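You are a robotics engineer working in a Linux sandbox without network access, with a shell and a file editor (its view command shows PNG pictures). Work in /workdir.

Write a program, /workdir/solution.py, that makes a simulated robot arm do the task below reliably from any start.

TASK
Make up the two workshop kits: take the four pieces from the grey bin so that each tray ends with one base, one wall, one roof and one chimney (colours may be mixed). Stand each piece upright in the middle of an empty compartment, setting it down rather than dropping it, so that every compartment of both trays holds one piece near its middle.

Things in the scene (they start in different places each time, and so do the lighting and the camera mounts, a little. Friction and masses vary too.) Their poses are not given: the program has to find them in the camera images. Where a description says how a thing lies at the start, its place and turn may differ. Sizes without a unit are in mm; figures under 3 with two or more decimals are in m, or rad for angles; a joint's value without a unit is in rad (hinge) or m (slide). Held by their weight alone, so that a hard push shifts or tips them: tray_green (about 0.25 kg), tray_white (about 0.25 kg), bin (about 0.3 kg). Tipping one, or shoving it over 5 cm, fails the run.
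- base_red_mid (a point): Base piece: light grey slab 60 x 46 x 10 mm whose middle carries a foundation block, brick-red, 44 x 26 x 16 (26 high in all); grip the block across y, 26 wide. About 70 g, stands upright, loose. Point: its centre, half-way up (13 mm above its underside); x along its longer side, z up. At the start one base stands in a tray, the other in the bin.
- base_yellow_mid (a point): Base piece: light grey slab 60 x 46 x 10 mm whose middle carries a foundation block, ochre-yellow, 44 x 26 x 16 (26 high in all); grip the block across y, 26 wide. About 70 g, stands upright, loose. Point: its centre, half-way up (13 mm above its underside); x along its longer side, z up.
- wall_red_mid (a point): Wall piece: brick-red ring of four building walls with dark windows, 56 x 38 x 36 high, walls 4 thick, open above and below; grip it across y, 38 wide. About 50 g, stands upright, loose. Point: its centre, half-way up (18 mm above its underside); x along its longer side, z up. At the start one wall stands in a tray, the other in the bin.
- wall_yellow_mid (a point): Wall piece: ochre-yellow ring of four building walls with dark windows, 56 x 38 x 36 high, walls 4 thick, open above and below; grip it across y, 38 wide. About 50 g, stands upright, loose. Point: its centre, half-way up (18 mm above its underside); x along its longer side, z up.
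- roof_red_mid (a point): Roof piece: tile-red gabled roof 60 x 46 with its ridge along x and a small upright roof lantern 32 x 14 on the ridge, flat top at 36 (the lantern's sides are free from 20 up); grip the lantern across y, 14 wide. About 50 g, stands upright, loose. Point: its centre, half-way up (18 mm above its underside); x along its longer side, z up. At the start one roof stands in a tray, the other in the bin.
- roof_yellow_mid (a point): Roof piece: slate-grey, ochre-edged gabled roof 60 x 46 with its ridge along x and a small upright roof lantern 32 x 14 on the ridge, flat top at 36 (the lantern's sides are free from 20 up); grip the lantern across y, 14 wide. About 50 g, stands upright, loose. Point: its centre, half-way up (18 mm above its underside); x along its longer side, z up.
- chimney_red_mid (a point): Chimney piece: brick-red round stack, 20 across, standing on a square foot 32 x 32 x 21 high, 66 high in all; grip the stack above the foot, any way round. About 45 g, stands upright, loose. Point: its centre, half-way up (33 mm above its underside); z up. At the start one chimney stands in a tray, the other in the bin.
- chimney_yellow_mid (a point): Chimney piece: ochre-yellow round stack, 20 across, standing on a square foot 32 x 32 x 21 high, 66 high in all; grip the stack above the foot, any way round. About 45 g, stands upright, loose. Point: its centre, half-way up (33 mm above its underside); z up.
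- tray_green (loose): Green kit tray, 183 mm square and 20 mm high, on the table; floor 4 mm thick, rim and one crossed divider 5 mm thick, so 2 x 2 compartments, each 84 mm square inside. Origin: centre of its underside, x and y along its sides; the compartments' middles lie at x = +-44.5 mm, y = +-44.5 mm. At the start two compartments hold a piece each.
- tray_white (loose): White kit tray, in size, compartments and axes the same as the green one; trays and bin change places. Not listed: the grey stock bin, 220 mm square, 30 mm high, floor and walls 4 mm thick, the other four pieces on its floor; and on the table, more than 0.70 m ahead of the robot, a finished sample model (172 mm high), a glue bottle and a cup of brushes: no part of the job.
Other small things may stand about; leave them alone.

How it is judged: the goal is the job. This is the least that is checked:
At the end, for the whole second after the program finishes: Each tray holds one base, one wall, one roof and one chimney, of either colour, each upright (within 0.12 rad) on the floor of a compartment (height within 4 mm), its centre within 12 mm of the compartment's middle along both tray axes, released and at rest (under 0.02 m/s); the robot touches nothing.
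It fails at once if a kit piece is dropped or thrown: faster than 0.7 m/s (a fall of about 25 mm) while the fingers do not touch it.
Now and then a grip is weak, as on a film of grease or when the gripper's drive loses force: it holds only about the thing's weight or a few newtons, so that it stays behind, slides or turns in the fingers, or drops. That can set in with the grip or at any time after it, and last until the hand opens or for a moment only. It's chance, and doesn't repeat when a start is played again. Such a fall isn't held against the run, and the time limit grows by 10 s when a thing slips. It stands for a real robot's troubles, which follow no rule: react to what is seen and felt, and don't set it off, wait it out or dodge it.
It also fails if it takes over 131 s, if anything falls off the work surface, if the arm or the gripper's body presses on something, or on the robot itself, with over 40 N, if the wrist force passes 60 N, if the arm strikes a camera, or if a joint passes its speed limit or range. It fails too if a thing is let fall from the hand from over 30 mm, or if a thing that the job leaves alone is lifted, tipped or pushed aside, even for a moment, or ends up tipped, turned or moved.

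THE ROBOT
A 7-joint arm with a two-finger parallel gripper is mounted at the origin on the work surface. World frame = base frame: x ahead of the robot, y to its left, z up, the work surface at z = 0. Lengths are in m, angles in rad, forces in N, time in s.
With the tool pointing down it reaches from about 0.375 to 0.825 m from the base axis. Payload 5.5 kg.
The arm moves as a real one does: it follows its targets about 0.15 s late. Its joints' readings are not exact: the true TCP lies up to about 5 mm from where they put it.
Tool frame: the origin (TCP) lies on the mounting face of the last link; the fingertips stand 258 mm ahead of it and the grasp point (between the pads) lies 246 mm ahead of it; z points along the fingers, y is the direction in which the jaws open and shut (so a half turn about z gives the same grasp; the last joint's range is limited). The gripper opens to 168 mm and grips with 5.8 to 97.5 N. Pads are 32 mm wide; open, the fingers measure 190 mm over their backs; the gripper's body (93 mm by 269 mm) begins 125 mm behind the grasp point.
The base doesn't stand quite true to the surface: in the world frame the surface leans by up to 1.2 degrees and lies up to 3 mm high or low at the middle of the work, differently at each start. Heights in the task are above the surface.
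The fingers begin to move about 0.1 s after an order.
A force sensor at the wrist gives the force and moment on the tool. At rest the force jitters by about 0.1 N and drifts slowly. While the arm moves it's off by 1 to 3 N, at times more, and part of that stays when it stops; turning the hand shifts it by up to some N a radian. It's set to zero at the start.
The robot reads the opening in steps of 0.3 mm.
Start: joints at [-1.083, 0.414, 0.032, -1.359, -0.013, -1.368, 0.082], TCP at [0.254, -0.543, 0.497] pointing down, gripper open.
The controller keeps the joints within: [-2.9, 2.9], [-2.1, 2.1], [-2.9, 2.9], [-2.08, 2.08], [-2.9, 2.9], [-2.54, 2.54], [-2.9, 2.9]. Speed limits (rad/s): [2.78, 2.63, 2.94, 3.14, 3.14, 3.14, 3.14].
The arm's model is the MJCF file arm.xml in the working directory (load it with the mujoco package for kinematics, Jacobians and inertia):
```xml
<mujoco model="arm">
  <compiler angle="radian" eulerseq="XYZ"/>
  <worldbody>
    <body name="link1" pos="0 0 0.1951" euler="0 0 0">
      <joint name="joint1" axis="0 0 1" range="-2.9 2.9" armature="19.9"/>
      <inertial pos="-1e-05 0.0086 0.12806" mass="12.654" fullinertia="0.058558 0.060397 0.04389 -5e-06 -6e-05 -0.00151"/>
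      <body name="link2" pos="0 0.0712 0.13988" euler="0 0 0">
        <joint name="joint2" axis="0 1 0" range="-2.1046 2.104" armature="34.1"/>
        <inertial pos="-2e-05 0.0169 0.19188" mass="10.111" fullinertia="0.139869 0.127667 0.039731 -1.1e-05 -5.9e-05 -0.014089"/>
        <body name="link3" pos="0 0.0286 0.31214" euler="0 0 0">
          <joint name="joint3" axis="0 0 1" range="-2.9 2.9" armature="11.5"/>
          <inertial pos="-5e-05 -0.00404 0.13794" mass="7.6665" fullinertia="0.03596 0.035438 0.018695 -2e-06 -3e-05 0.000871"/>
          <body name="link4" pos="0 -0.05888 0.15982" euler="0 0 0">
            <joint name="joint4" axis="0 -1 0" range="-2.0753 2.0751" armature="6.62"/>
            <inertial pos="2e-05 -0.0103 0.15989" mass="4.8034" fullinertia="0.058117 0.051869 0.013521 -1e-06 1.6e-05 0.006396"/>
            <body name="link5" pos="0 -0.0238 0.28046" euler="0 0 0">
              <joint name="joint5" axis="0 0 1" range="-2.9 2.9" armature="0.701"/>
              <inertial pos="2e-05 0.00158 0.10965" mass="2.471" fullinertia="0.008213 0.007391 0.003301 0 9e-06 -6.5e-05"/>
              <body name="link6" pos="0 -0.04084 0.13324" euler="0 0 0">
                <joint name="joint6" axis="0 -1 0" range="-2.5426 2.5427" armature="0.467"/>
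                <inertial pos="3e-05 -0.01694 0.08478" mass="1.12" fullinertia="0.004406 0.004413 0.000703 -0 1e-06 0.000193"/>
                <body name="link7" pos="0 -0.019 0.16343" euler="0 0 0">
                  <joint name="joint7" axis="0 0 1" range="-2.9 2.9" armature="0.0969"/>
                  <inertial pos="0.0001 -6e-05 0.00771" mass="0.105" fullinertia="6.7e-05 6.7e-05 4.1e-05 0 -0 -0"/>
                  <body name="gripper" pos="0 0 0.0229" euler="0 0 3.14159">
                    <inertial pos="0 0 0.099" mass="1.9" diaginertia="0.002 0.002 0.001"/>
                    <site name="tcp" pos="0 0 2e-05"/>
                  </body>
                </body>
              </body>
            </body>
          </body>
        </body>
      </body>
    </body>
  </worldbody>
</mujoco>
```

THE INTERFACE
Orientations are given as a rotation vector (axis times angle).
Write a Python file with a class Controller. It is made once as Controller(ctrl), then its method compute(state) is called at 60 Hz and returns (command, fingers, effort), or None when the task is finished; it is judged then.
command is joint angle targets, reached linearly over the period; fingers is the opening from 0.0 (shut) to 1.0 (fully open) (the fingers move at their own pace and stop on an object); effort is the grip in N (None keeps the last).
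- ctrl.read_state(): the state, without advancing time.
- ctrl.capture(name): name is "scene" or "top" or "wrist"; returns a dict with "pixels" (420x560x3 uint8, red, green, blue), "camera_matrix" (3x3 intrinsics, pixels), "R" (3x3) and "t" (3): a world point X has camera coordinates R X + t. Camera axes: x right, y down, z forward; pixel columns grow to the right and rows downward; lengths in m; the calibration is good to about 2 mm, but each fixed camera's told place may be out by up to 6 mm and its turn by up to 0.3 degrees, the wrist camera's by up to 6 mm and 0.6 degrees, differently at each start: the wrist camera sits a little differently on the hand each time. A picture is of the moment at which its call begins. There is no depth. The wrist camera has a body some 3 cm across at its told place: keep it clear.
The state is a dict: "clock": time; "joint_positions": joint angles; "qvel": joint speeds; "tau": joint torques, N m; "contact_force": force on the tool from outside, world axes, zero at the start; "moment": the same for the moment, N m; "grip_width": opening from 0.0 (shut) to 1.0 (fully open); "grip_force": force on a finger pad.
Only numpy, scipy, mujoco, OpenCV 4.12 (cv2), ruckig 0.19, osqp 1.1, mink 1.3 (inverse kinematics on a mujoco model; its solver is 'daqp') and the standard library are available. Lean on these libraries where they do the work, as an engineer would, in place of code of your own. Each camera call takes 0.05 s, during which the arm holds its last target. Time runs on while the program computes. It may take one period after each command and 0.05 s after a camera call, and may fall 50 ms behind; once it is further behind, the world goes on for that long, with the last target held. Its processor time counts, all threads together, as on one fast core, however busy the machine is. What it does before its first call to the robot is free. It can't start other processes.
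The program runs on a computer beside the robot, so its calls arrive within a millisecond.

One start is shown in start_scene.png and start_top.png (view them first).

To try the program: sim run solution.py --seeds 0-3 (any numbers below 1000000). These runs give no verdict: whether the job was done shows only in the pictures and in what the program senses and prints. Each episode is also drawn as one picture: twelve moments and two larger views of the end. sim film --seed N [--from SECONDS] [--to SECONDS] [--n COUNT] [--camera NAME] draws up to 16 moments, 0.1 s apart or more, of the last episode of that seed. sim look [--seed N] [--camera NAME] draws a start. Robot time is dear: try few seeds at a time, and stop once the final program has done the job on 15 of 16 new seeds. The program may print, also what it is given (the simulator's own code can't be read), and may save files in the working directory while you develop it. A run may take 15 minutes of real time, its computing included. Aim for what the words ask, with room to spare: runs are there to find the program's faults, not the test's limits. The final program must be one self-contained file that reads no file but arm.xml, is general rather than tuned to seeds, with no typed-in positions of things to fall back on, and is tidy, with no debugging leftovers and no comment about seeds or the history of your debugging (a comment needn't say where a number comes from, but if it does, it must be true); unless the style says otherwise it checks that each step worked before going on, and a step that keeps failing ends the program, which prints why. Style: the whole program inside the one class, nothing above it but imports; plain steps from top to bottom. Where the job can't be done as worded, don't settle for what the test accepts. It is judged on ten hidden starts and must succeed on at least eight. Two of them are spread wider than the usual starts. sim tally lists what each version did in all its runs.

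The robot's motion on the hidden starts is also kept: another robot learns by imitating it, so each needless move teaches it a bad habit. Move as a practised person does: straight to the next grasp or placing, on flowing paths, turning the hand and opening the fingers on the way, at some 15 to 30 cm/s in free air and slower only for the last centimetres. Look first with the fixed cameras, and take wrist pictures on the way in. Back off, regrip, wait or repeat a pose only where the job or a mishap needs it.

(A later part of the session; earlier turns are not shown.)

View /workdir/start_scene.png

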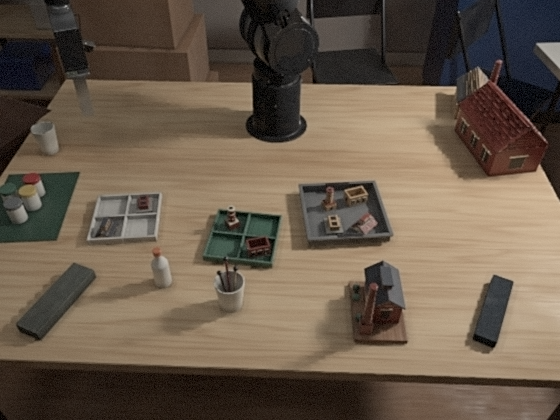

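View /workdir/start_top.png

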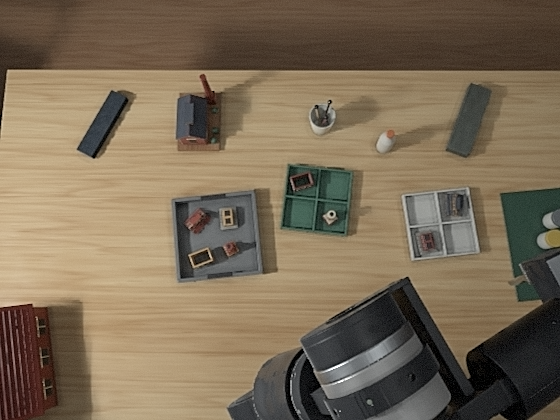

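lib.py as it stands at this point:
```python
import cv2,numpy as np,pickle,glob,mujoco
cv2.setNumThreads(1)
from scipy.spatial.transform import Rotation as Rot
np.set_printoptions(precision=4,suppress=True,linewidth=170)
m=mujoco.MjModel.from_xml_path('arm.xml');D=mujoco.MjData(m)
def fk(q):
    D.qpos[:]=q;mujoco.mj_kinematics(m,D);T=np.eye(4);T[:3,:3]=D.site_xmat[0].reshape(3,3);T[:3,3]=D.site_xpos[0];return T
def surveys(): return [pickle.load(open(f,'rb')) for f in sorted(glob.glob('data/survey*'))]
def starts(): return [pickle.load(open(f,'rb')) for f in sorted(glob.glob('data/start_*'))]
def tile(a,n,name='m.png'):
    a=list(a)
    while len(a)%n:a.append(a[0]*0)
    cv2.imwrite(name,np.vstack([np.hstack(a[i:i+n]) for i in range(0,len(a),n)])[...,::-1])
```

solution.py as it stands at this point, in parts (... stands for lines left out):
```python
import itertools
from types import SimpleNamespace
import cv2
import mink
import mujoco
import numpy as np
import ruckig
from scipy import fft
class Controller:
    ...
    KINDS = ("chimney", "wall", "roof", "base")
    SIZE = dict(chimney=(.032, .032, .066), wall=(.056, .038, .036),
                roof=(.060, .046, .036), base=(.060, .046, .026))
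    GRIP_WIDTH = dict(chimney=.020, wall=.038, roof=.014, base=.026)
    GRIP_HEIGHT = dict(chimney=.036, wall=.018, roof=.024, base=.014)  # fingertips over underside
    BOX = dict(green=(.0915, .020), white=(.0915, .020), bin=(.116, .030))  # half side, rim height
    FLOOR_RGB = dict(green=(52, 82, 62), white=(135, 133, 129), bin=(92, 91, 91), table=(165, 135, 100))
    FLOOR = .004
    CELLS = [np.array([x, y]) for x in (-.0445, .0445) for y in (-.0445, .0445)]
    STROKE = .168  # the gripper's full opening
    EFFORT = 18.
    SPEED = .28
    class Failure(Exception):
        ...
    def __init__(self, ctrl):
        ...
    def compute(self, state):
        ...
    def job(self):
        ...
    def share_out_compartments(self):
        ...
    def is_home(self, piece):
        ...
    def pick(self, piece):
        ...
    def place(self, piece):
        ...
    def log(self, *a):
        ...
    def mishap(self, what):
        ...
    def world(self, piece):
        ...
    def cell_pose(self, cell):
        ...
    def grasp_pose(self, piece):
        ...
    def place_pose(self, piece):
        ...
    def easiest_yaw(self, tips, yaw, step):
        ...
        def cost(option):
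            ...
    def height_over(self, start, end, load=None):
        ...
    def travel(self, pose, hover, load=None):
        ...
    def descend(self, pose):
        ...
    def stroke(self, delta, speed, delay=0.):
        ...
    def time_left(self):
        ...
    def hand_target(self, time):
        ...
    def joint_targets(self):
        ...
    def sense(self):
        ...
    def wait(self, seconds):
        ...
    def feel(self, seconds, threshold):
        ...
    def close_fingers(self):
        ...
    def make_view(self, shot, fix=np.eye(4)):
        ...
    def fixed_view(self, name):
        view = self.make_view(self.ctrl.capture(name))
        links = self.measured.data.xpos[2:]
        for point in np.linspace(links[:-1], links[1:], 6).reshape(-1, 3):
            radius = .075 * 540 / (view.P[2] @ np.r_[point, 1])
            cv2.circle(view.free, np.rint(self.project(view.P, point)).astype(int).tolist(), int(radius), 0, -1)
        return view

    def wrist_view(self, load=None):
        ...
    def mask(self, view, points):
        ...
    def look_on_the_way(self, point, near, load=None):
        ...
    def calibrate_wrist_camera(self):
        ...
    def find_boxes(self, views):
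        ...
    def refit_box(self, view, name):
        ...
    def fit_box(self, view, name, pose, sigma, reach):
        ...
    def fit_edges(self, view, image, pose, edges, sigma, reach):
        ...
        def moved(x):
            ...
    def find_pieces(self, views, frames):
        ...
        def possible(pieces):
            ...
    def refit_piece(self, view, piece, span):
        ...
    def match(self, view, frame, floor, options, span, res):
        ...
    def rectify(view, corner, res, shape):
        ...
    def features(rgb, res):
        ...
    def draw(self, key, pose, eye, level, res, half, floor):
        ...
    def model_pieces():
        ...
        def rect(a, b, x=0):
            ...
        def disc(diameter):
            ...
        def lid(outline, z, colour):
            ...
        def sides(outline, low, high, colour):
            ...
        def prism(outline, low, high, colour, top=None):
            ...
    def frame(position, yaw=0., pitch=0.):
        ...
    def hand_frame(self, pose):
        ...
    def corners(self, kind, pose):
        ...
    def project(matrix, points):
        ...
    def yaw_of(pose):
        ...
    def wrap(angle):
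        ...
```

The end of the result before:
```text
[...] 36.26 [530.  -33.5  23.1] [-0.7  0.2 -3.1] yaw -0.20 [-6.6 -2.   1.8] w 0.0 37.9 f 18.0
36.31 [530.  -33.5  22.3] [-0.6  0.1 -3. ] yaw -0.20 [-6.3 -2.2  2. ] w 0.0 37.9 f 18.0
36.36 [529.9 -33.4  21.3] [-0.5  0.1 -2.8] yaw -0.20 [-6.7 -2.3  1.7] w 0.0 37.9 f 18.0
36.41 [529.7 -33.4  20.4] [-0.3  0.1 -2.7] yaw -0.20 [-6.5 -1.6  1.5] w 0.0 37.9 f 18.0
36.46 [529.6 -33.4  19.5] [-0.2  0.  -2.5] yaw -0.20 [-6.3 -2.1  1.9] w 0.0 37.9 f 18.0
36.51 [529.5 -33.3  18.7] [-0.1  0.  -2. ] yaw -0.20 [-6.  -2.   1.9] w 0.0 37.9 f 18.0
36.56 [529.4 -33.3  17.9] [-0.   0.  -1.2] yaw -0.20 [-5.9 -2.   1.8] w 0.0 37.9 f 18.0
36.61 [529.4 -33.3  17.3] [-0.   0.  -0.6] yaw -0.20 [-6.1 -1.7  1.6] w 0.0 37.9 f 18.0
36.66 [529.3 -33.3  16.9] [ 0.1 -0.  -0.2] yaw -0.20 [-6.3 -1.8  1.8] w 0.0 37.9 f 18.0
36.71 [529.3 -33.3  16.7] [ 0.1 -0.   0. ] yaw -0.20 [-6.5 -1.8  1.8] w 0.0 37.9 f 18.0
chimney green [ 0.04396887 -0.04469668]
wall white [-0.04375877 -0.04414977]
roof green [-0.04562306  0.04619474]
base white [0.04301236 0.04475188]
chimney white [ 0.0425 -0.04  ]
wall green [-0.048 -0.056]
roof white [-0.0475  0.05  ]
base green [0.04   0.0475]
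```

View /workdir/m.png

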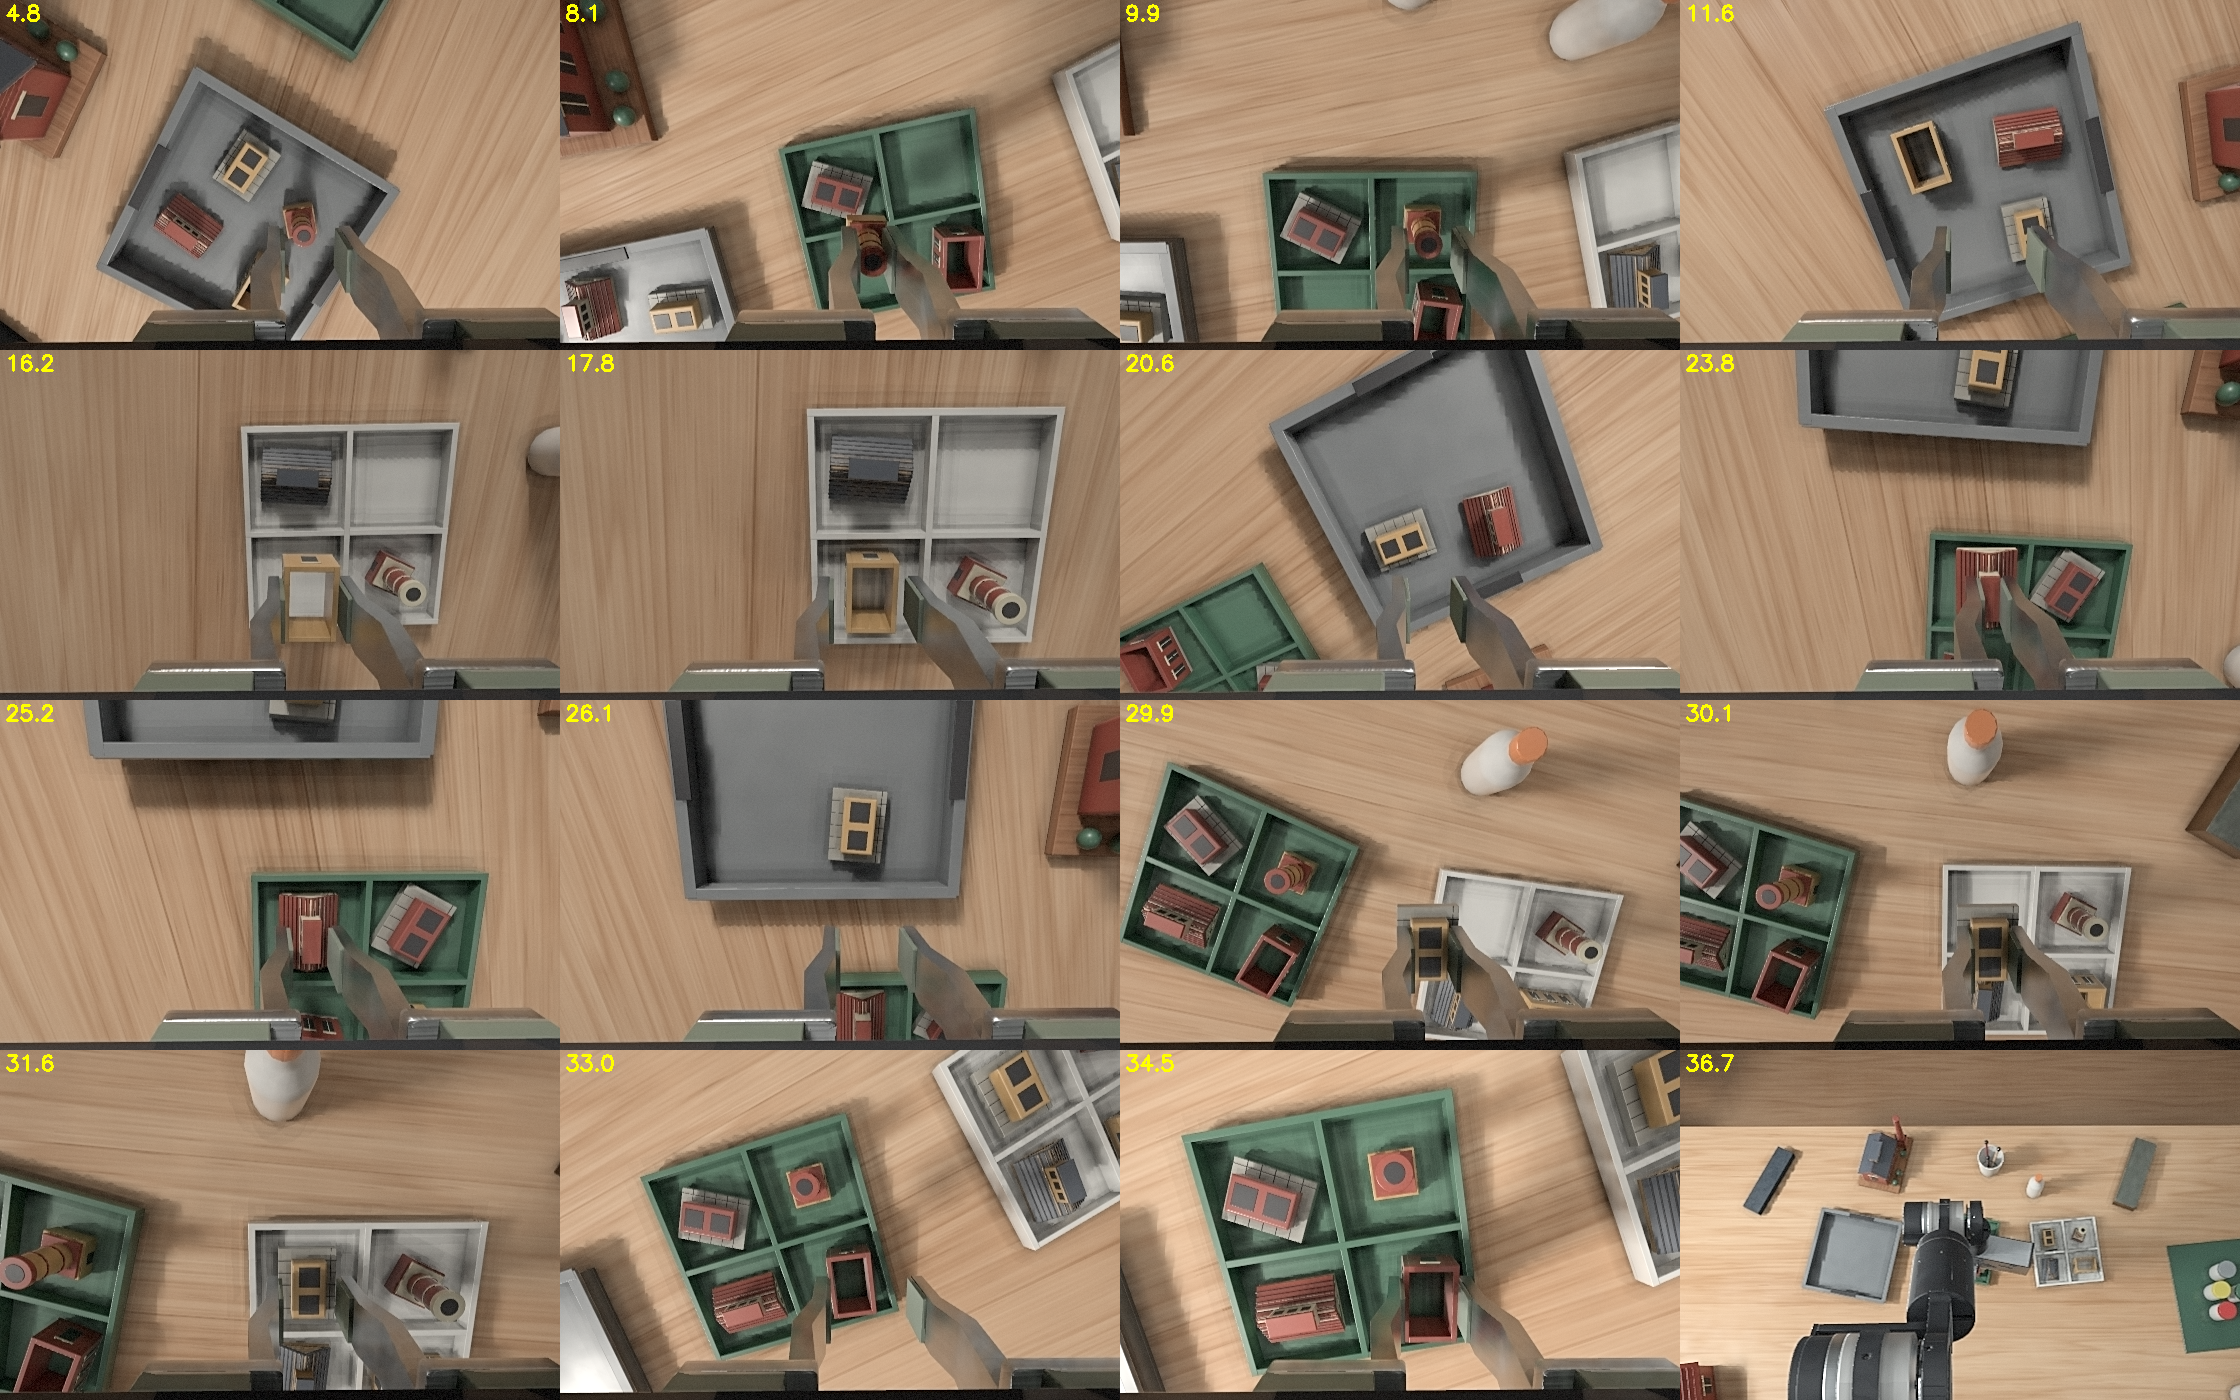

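```bash
cd /workdir; cat > off.py <<'E'
from lib import *
import importlib,solution
class Fake:
    def __init__(s,d): s.d=d;s.st=d['state']
    def read_state(s): return s.st
    def capture(s,n): return s.d[n]
def drain(g):
    try:
        while True: next(g)
    except StopIteration as e: return e.value
def start(d):
    c=solution.Controller(Fake(d));c.calibrate_wrist_camera();v=[c.fixed_view('top'),c.fixed_view('scene')];f=c.find_boxes(v);drain(c.find_pieces(v,f));return c,v,f
E
cat > z.py <<'E'
from off import *
O=[];ims=[];B=[]
for d in starts():
    c,v,f=start(d)
    O.append([(p.pose[:2,3]-c.CELLS[p.home[1]])*1000 for p in c.pieces[4:]]);B.append([p.pose[:2,3]*1000 for p in c.pieces[:4]])
    ims.append((v[0].rgb*(.6+.4*v[0].free[...,None])).astype(np.uint8)[50:370,100:520])
O=np.array(O)
for k in range(4):print(c.KINDS[k],np.sort(abs(O[:,k]).max(1)))
B=np.array(B);print(np.sort(abs(B).ravel())[[0,1,2,-3,-2,-1]])
tile(ims[12:],5)
E
export OMP_NUM_THREADS=1 OPENBLAS_NUM_THREADS=1; python z.py
```

View /workdir/m.png

```text
chimney [2.  2.  2.  2.  2.  3.  3.  3.  3.  3.  3.  4.5 4.5 4.5 4.5 4.5 4.5 4.5 4.5 4.5 4.5 4.5 5.5 5.5 5.5 5.5 5.5 5.5 5.5 5.5 5.5 8. ]
wall [ 0.5  0.5  2.   2.   2.   2.   2.   2.   2.   3.   3.   3.   3.   4.5  4.5  4.5  4.5  4.5  5.5  5.5  5.5  5.5  7.   7.   7.   8.   8.  10.5 10.5 10.5 12.  12. ]
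roof [ 0.5  0.5  2.   2.   2.   2.   2.   2.   2.   2.   2.   2.   3.   3.   3.   4.5  4.5  4.5  4.5  4.5  4.5  4.5  4.5  4.5  4.5  4.5  5.5  5.5  5.5  5.5  8.  10.5]
base [ 0.5  2.   2.   2.   2.   2.   2.   2.   3.   3.   3.   3.   3.   3.   3.   4.5  4.5  4.5  4.5  4.5  4.5  4.5  4.5  4.5  5.5  5.5  5.5  5.5  7.   9.5 12.  12. ]
[17.5 17.5 17.5 62.5 62.5 67.5]
```

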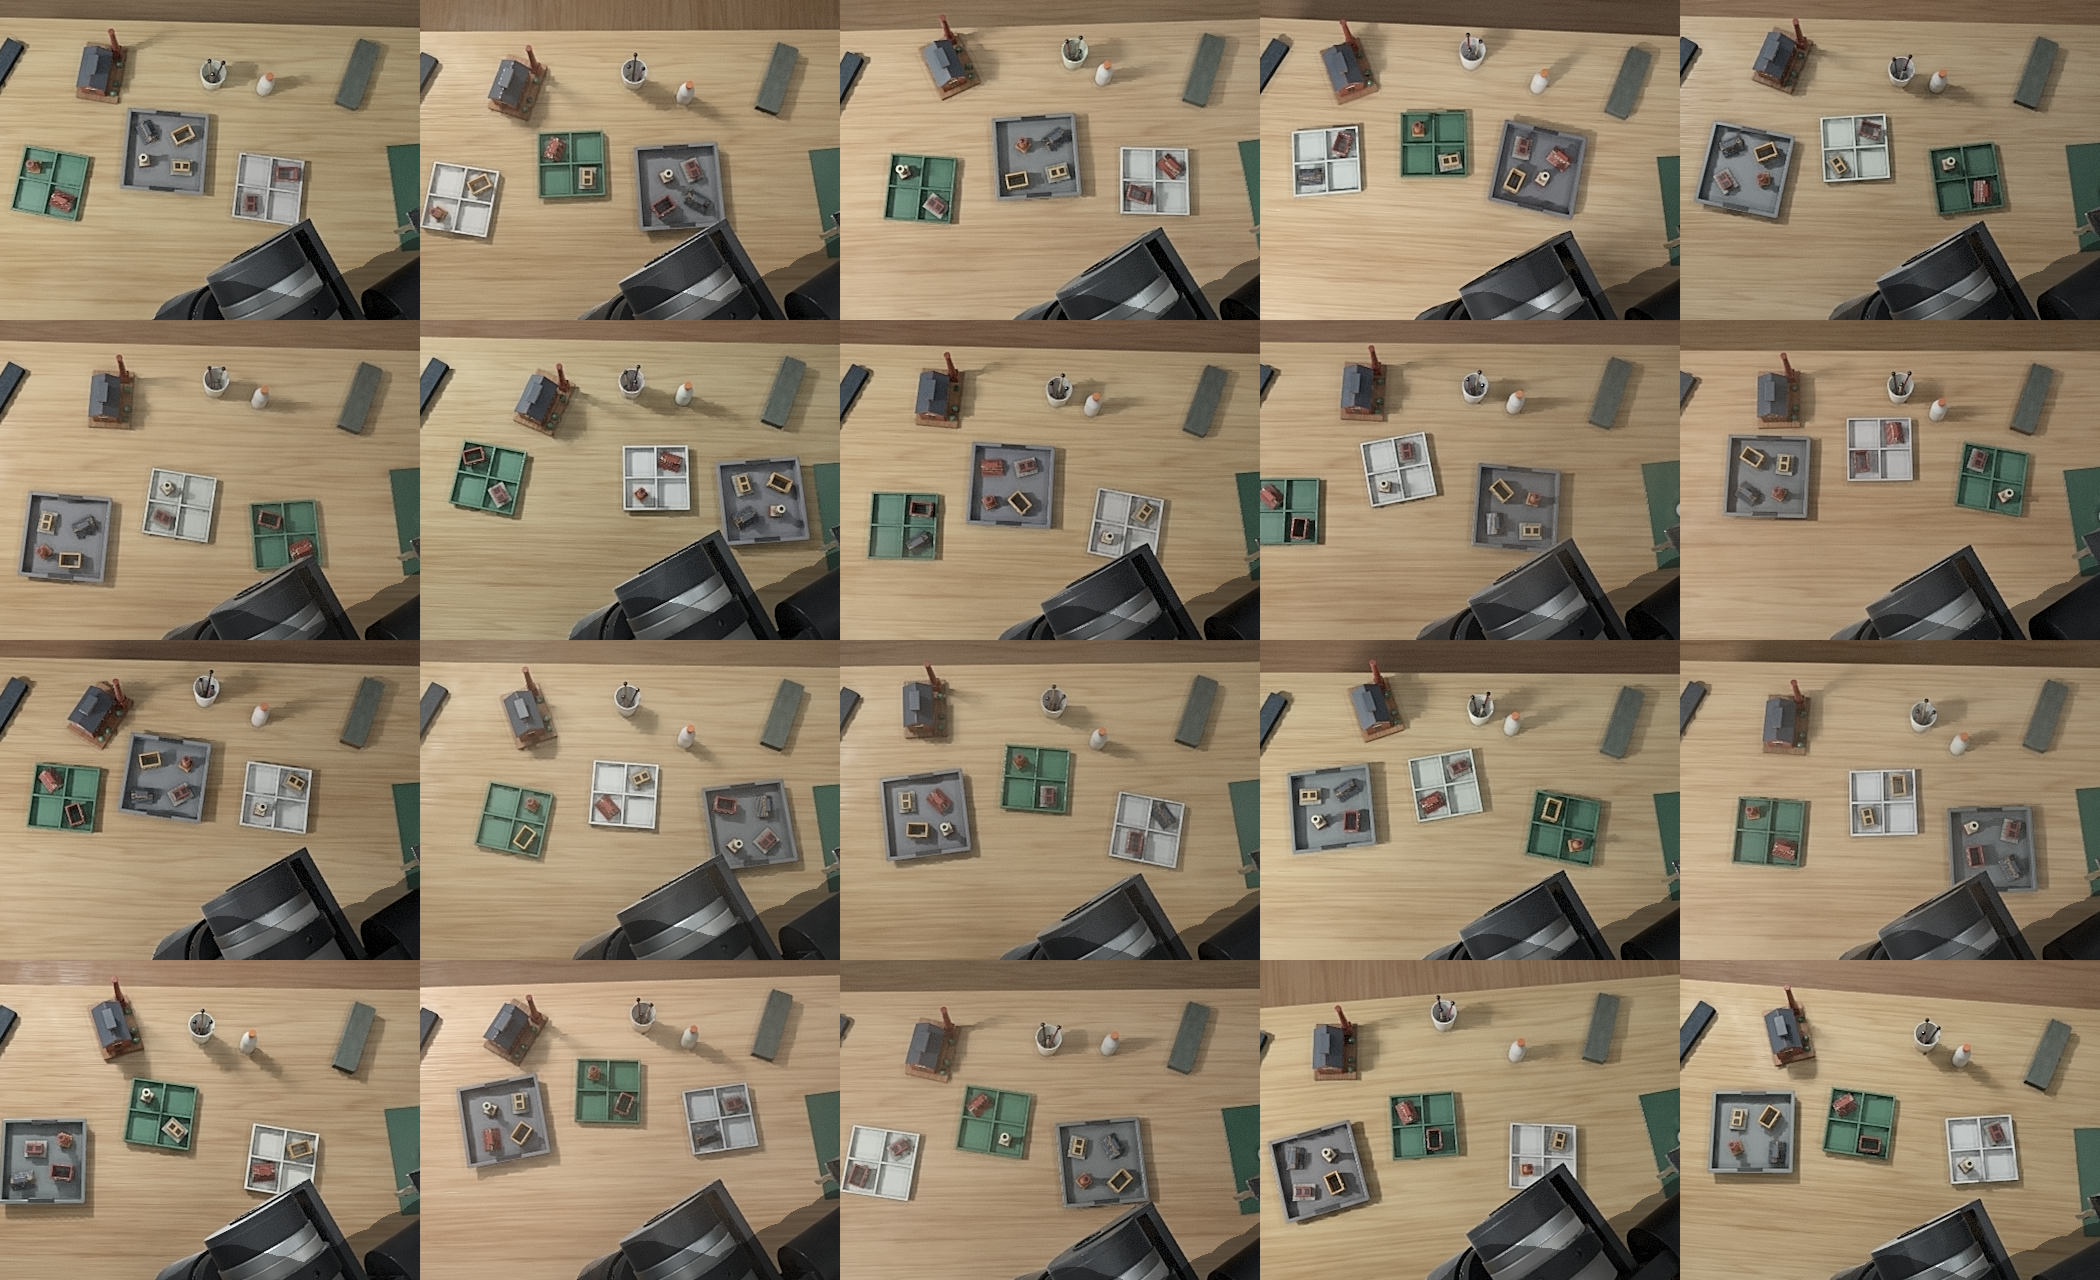

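```bash
cd /workdir; sed -i 's/radius = .075 \* 540/radius = .12 * 540/' solution.py; cat > z.py <<'E'
from off import *
ims=[];A=[]
for i,d in enumerate(starts()):
    c,v,f=start(d)
    for p in c.pieces[4:]:
        o=[]
        for vv,fr in zip(v,f[p.box]):
            opts=[((p.kind,p.colour),c.frame([0,0,0],c.yaw_of(p.pose)+a)) for a in np.radians(np.arange(-12,13,4))]
            S=drain(c.match(vv,fr@c.frame([*c.CELLS[p.home[1]],.004]),p.box,opts,.024,.0015));k,y,x=np.unravel_index(S.argmax(),S.shape);o.append(np.array([x,y])*1.5-24)
        A.append(abs(o[0]).max())
        if A[-1]>7:
            print(i,p.kind,p.box,o,np.degrees(c.yaw_of(p.pose)).round())
            ims.append(c.rectify(v[0],f[p.box][0]@c.frame([-.11,-.11,.02]),.0007,(314,314))[0].astype(np.uint8))
print(np.sort(A));tile(ims,6)
E
export OMP_NUM_THREADS=1 OPENBLAS_NUM_THREADS=1; python z.py
```

View /workdir/m.png

```text
1 base white [array([ 13.5, -10.5]), array([ 16.5, -10.5])] 90.0
3 wall green [array([ -4.5, -10.5]), array([ -3., -12.])] 162.0
5 wall white [array([7.5, 7.5]), array([7.5, 7.5])] 18.0
6 wall white [array([9., 3.]), array([10.5,  7.5])] 90.0
7 roof white [array([-7.5, 15. ]), array([-6. ,  7.5])] 0.0
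9 roof white [array([10.5,  1.5]), array([1.5, 1.5])] 0.0
12 chimney green [array([-9. ,  7.5]), array([-7.5,  7.5])] 0.0
14 wall white [array([6., 9.]), array([7.5, 7.5])] 72.0
20 base white [array([-1.5, 12. ]), array([-1.5, 12. ])] 0.0
24 wall white [array([  0., -15.]), array([  1.5, -13.5])] 0.0
27 wall white [array([-9. ,  4.5]), array([-6. ,  4.5])] 108.0
28 roof white [array([-1.5,  7.5]), array([4.5, 9. ])] 90.0
28 base white [array([-10.5,   0. ]), array([-9.,  0.])] 108.0
30 wall green [array([-3. , 16.5]), array([ 0., 18.])] 0.0
31 wall green [array([-13.5,   6. ]), array([-13.5,   6. ])] 90.0
[ 0.   0.   1.5  1.5  1.5  1.5  1.5  1.5  1.5  1.5  1.5  1.5  1.5  1.5  1.5  1.5  1.5  1.5  1.5  1.5  1.5  1.5  1.5  1.5  3.   3.   3.   3.   3.   3.   3.   3.   3.
  3.   3.   3.   3.   3.   3.   3.   3.   3.   3.   3.   3.   3.   3.   3.   3.   3.   3.   3.   3.   3.   3.   3.   3.   3.   4.5  4.5  4.5  4.5  4.5  4.5  4.5  4.5
  4.5  4.5  4.5  4.5  4.5  4.5  4.5  4.5  4.5  4.5  4.5  4.5  4.5  4.5  4.5  4.5  4.5  4.5  4.5  4.5  4.5  4.5  4.5  4.5  4.5  4.5  4.5  4.5  4.5  4.5  4.5  4.5  4.5
  6.   6.   6.   6.   6.   6.   6.   6.   6.   6.   6.   6.   6.   6.   7.5  7.5  9.   9.   9.   9.  10.5 10.5 10.5 12.  13.5 13.5 15.  15.  16.5]
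```

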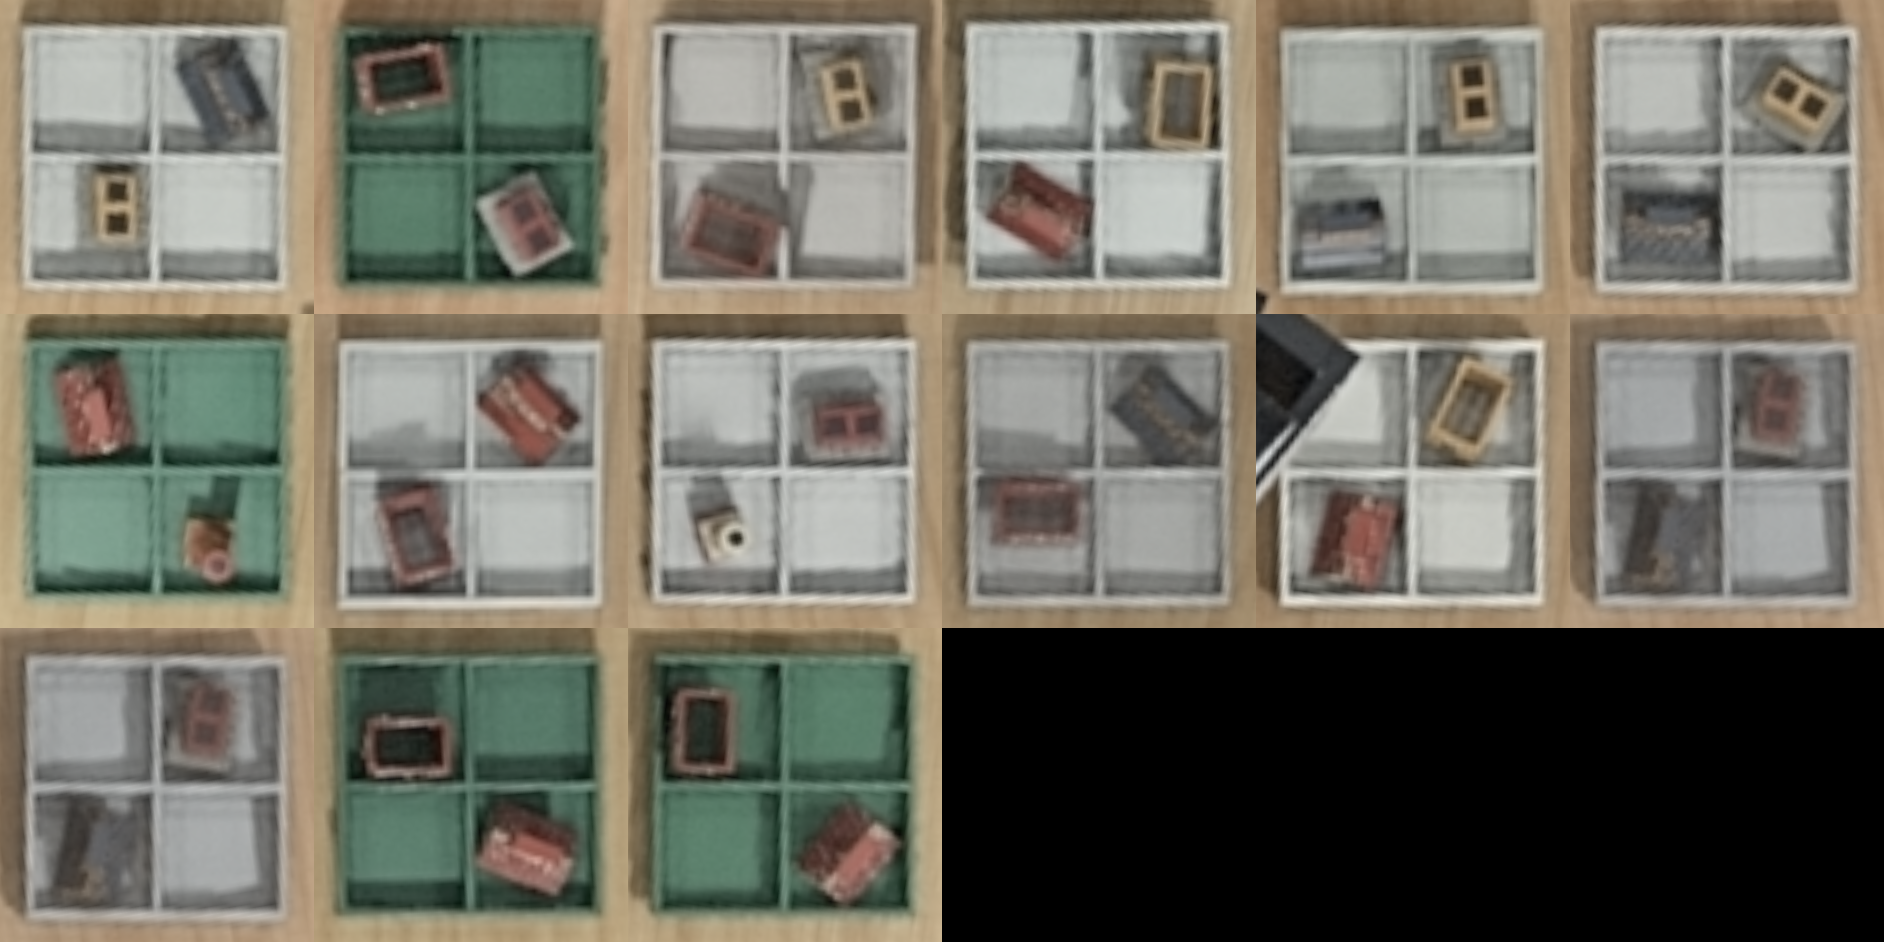

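```bash
cd /workdir; cat > drop.py <<'E'
import mujoco,numpy as np,collections
from multiprocessing import Pool
def box(s,p): return f'<geom type="box" size="{s[0]/2e3} {s[1]/2e3} {s[2]/2e3}" pos="{p[0]/1e3} {p[1]/1e3} {p[2]/1e3}"/>'
G=dict(base=box((60,46,10),(0,0,5))+box((44,26,16),(0,0,18)),
 wall=''.join(box((56,4,36),(0,17*s,18))+box((4,30,36),(26*s,0,18)) for s in(1,-1)),
 roof='<geom type="mesh" mesh="r"/>'+box((32,14,16),(0,0,28)),
 chimney=box((32,32,21),(0,0,10.5))+'<geom type="cylinder" size=".01 .0225" pos="0 0 .0435"/>')
def tray(y): return box((183,183,4),(0,y,2))+''.join(box((183,5,20),(0,y+k,10))+box((5,183,20),(k,y,10)) for k in(-89,0,89))
def binn(y): return box((220,220,4),(0,y,2))+''.join(box((220,4,30),(0,y+k,15))+box((4,220,30),(k,y,15)) for k in(-108,108))
def one(a):
    kind,seed,h,v=a;r=np.random.default_rng(seed);others=''
    for (x,y) in[(.0445,.3445),(-.0445,.2555),(.0445,.5555),(-.0445,.6445),(.05,.05)]:
        others+=f'<body pos="{x} {y} .004" euler="0 0 {r.uniform(0,180)}"><freejoint/>{G[r.choice(["base","wall","roof"])]}</body>'
    y=r.uniform(0,.35 if seed%2 else .65)
    m=mujoco.MjModel.from_xml_string(f'<mujoco><option timestep=".001" cone="elliptic"/><default><geom friction="{r.uniform(.4,.9)}" density="1600" solref=".006 1"/></default><asset><mesh name="r" scale=".001 .001 .001" vertex="30 23 0 30 -23 0 -30 23 0 -30 -23 0 30 23 3 30 -23 3 -30 23 3 -30 -23 3 30 0 24 -30 0 24"/></asset><worldbody><geom type="plane" size="2 2 1"/>{binn(0)}{tray(300)}{tray(600)}<body pos="{r.uniform(-.06,.06)} {y} {h}" euler="{r.normal()*2} {r.normal()*4} {r.uniform(0,360)}"><freejoint/>{G[kind]}</body>{others}</worldbody></mujoco>')
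    d=mujoco.MjData(m);d.qvel[1]=v;mujoco.mj_step(m,d,1500);R=d.xmat[1].reshape(3,3);t=np.degrees(np.arccos(R[2,2]))
    return ('flat' if t<5 else 'tilt<35' if t<35 else 'tilt<60' if t<60 else 'side'+'xy'[int(abs(R[2,1])>abs(R[2,0]))] if t<125 else 'over')+('+high' if d.xipos[1,2]>.042 else '')
with Pool(4) as p:
  for h,v in((.055,.28),(.055,.18),(.09,.28)):
    for k in G: print(h,v,k,dict(collections.Counter(p.map(one,[(k,s,h,v) for s in range(100)])).most_common()))
E
python drop.py
```

```text
0.055 0.28 base {'tilt<35': 41, 'flat': 24, 'over': 17, 'tilt<60': 15, 'flat+high': 2, 'tilt<35+high': 1}
0.055 0.28 wall {'flat': 26, 'sidey': 24, 'tilt<35': 20, 'over': 9, 'sidex': 9, 'tilt<60': 6, 'tilt<35+high': 3, 'flat+high': 3}
0.055 0.28 roof {'tilt<35': 42, 'flat': 29, 'tilt<60': 12, 'sidey': 10, 'sidex': 3, 'flat+high': 2, 'over': 1, 'tilt<35+high': 1}
0.055 0.28 chimney {'sidex': 36, 'flat': 24, 'sidey': 22, 'over': 9, 'flat+high': 4, 'tilt<60': 3, 'tilt<35+high': 2}
0.055 0.18 base {'tilt<35': 40, 'flat': 26, 'over': 17, 'tilt<60': 13, 'flat+high': 3, 'tilt<60+high': 1}
0.055 0.18 wall {'sidey': 26, 'flat': 24, 'tilt<35': 21, 'sidex': 11, 'over': 9, 'tilt<60': 5, 'flat+high': 4}
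0.055 0.18 roof {'tilt<35': 38, 'flat': 32, 'tilt<60': 12, 'sidey': 11, 'flat+high': 3, 'over': 2, 'tilt<60+high': 1, 'sidex': 1}
0.055 0.18 chimney {'sidex': 32, 'flat': 22, 'sidey': 19, 'over': 13, 'flat+high': 9, 'tilt<60': 3, 'tilt<35': 2}
0.09 0.28 base {'tilt<35': 46, 'over': 23, 'flat': 20, 'tilt<60': 9, 'sidex': 1, 'tilt<35+high': 1}
0.09 0.28 wall {'sidey': 27, 'flat': 21, 'over': 16, 'tilt<35': 15, 'sidex': 12, 'tilt<60': 5, 'tilt<35+high': 2, 'sidex+high': 1, 'flat+high': 1}
0.09 0.28 roof {'tilt<35': 45, 'flat': 27, 'sidey': 13, 'tilt<60': 8, 'over': 4, 'sidex+high': 1, 'tilt<60+high': 1, 'sidex': 1}
0.09 0.28 chimney {'sidex': 33, 'flat': 27, 'sidey': 21, 'over': 11, 'flat+high': 4, 'tilt<60': 3, 'tilt<35+high': 1}
/workdir/drop.py:16: RuntimeWarning: invalid value encountered in arccos
  d=mujoco.MjData(m);d.qvel[1]=v;mujoco.mj_step(m,d,1500);R=d.xmat[1].reshape(3,3);t=np.degrees(np.arccos(R[2,2]))
/workdir/drop.py:16: RuntimeWarning: invalid value encountered in arccos
  d=mujoco.MjData(m);d.qvel[1]=v;mujoco.mj_step(m,d,1500);R=d.xmat[1].reshape(3,3);t=np.degrees(np.arccos(R[2,2]))
/workdir/drop.py:16: RuntimeWarning: invalid value encountered in arccos
  d=mujoco.MjData(m);d.qvel[1]=v;mujoco.mj_step(m,d,1500);R=d.xmat[1].reshape(3,3);t=np.degrees(np.arccos(R[2,2]))
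/workdir/drop.py:16: RuntimeWarning: invalid value encountered in arccos
  d=mujoco.MjData(m);d.qvel[1]=v;mujoco.mj_step(m,d,1500);R=d.xmat[1].reshape(3,3);t=np.degrees(np.arccos(R[2,2]))
```

```bash
cd /workdir; cat > z.py <<'E'
from off import *
print(mujoco.__version__)
d=starts()[4];c,v,f=start(d)
a=cv2.resize(d['top']['pixels'][60:180,180:420],None,fx=6,fy=6,interpolation=2);b=cv2.resize(d['scene']['pixels'][230:380,130:370+0],None,fx=6,fy=6,interpolation=2)
# height rulers: rectify the scene picture on vertical planes x=const
ims=[]
for x in(.76,.80,.84):
    F=np.array([[0,0,1,x],[1,0,0,-.35],[0,-1,0,.25],[0,0,0,1.]])
    w=c.rectify(v[1],F,.001,(720,300))[0].astype(np.uint8)
    for z in(0,.05,.1,.15,.2):cv2.line(w,(0,int(250-z*1000)),(720,int(250-z*1000)),(0,255,255))
    ims.append(w)
for z in(0,.1,.16):
    F=np.array([[0,-1,0,.95],[1,0,0,-.35],[0,0,1,z],[0,0,0,1.]])
    w=c.rectify(v[0],F,.001,(720,300))[0].astype(np.uint8)
    for x in(.7,.75,.8,.85,.9):cv2.line(w,(0,int(950-x*1000)),(720,int(950-x*1000)),(0,255,255))
    ims.append(w)
tile(ims,3)
# wall sides
out=[]
for pics,l in surveys():
    c,v,f=start(dict(top=pics[0],scene=pics[1],wrist=pics[2],state=pics[2]['state']))
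    for s in pics[3:15]:
        vv=c.make_view(s,c.camera_fix);vv.free[305:]=0
        for p in c.pieces:
            if p.kind!='wall':continue
            uv=c.project(vv.P,c.world(p)[:3,3])
            if not(40<uv[0]<520 and 40<uv[1]<220) or not c.refit_box(vv,p.box) or not drain(c.refit_piece(vv,p,.016)):continue
            for k,h in enumerate((.028,.019,.028,.019)):
                W=c.world(p)@c.frame([0,0,0],k*np.pi/2);e=np.linalg.inv(W)@vv.eye
                if (e[0]-h)/e[2]>.3:
                    w=c.rectify(vv,W@np.array([[0,0,1,h],[1,0,0,-.035],[0,-1,0,.042],[0,0,0,1.]]),.0002,(350,240))[0].astype(np.uint8)
                    for z in(0,.036):cv2.line(w,(0,int((.042-z)*5000)),(350,int((.042-z)*5000)),(0,255,255))
                    out.append(np.clip(w*1.4,0,255).astype(np.uint8))
tile(out[:24],6,'m2.png')
E
export OMP_NUM_THREADS=1 OPENBLAS_NUM_THREADS=1; python z.py
```

View /workdir/m.png

View /workdir/m2.png

```text
3.10.0
```

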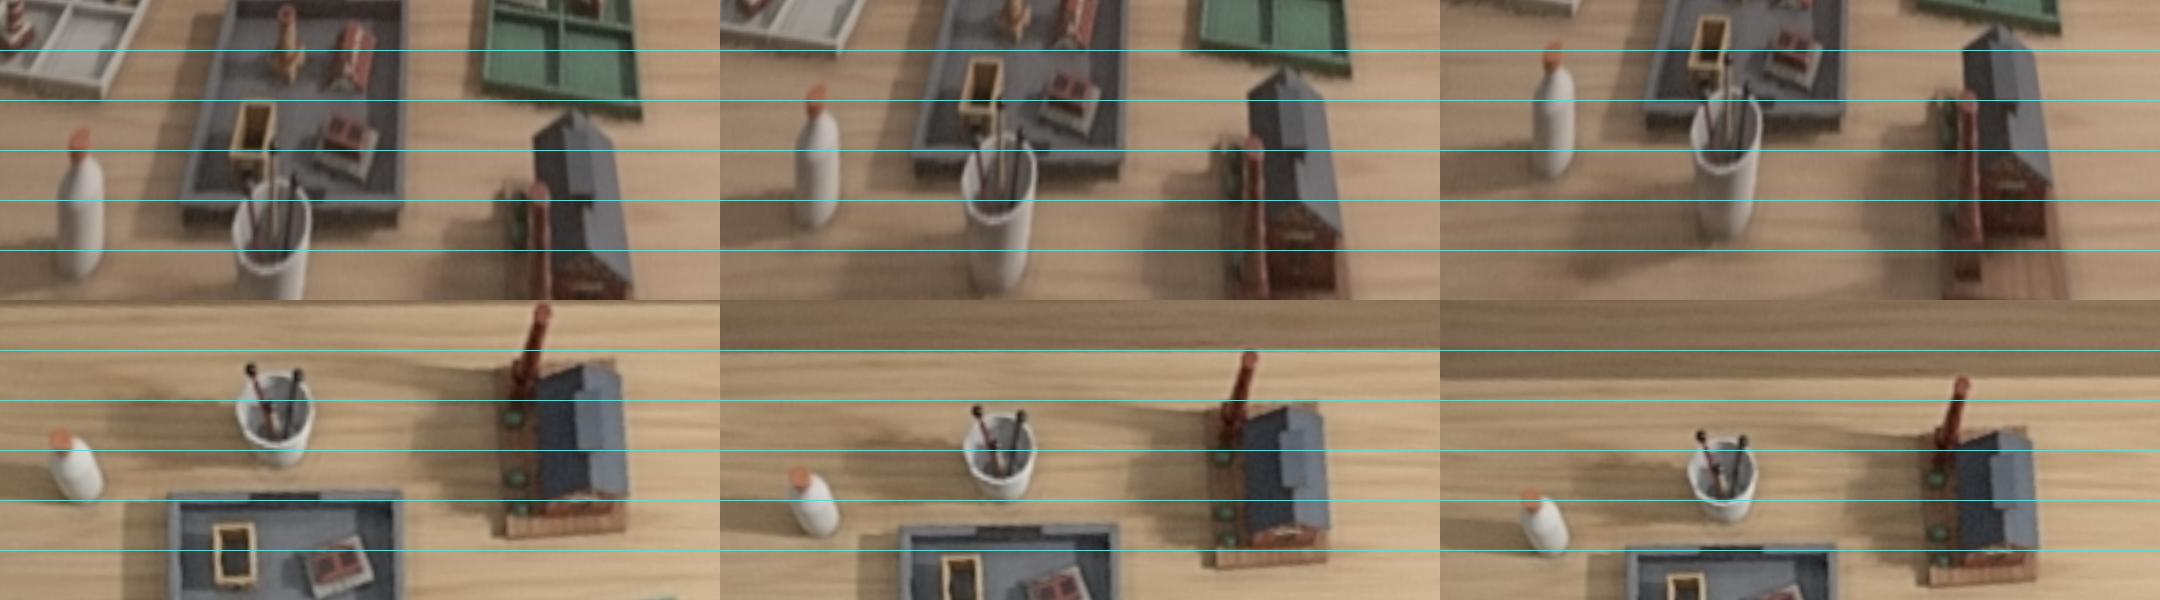

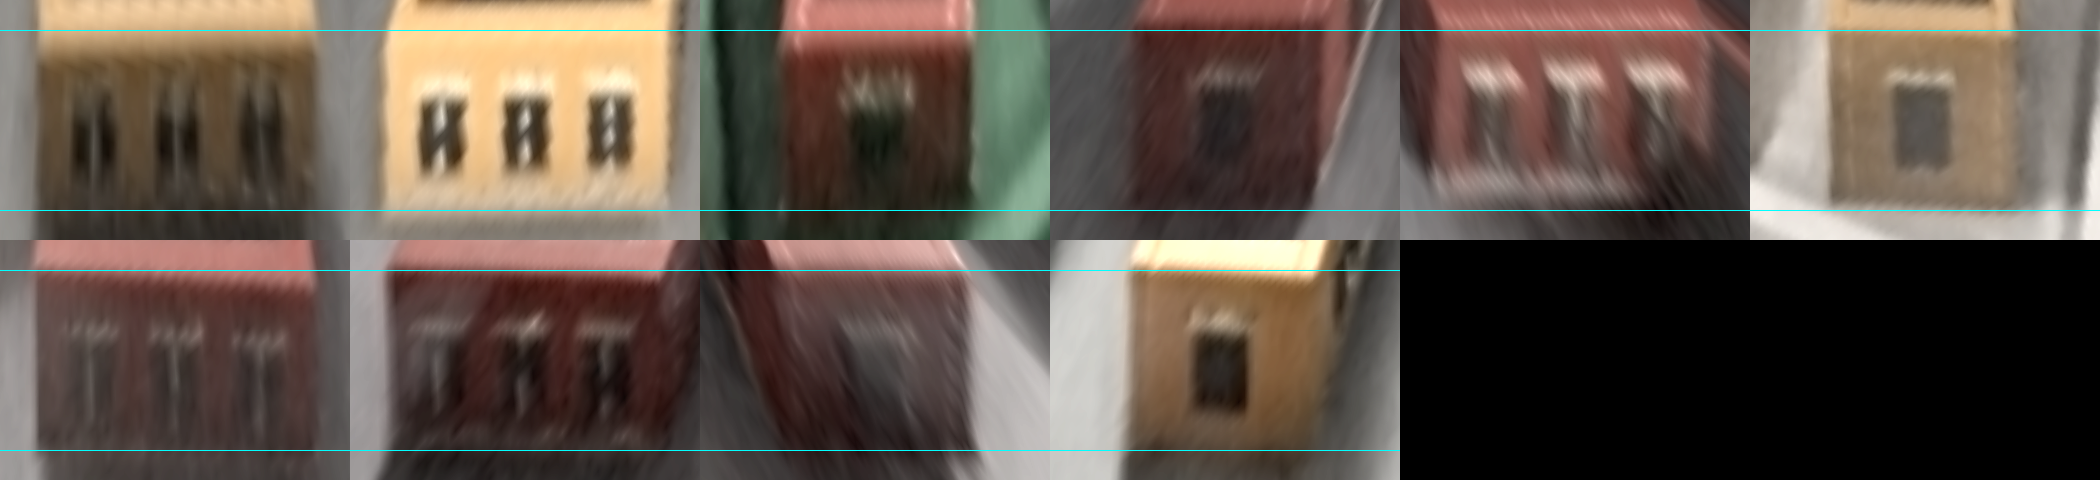

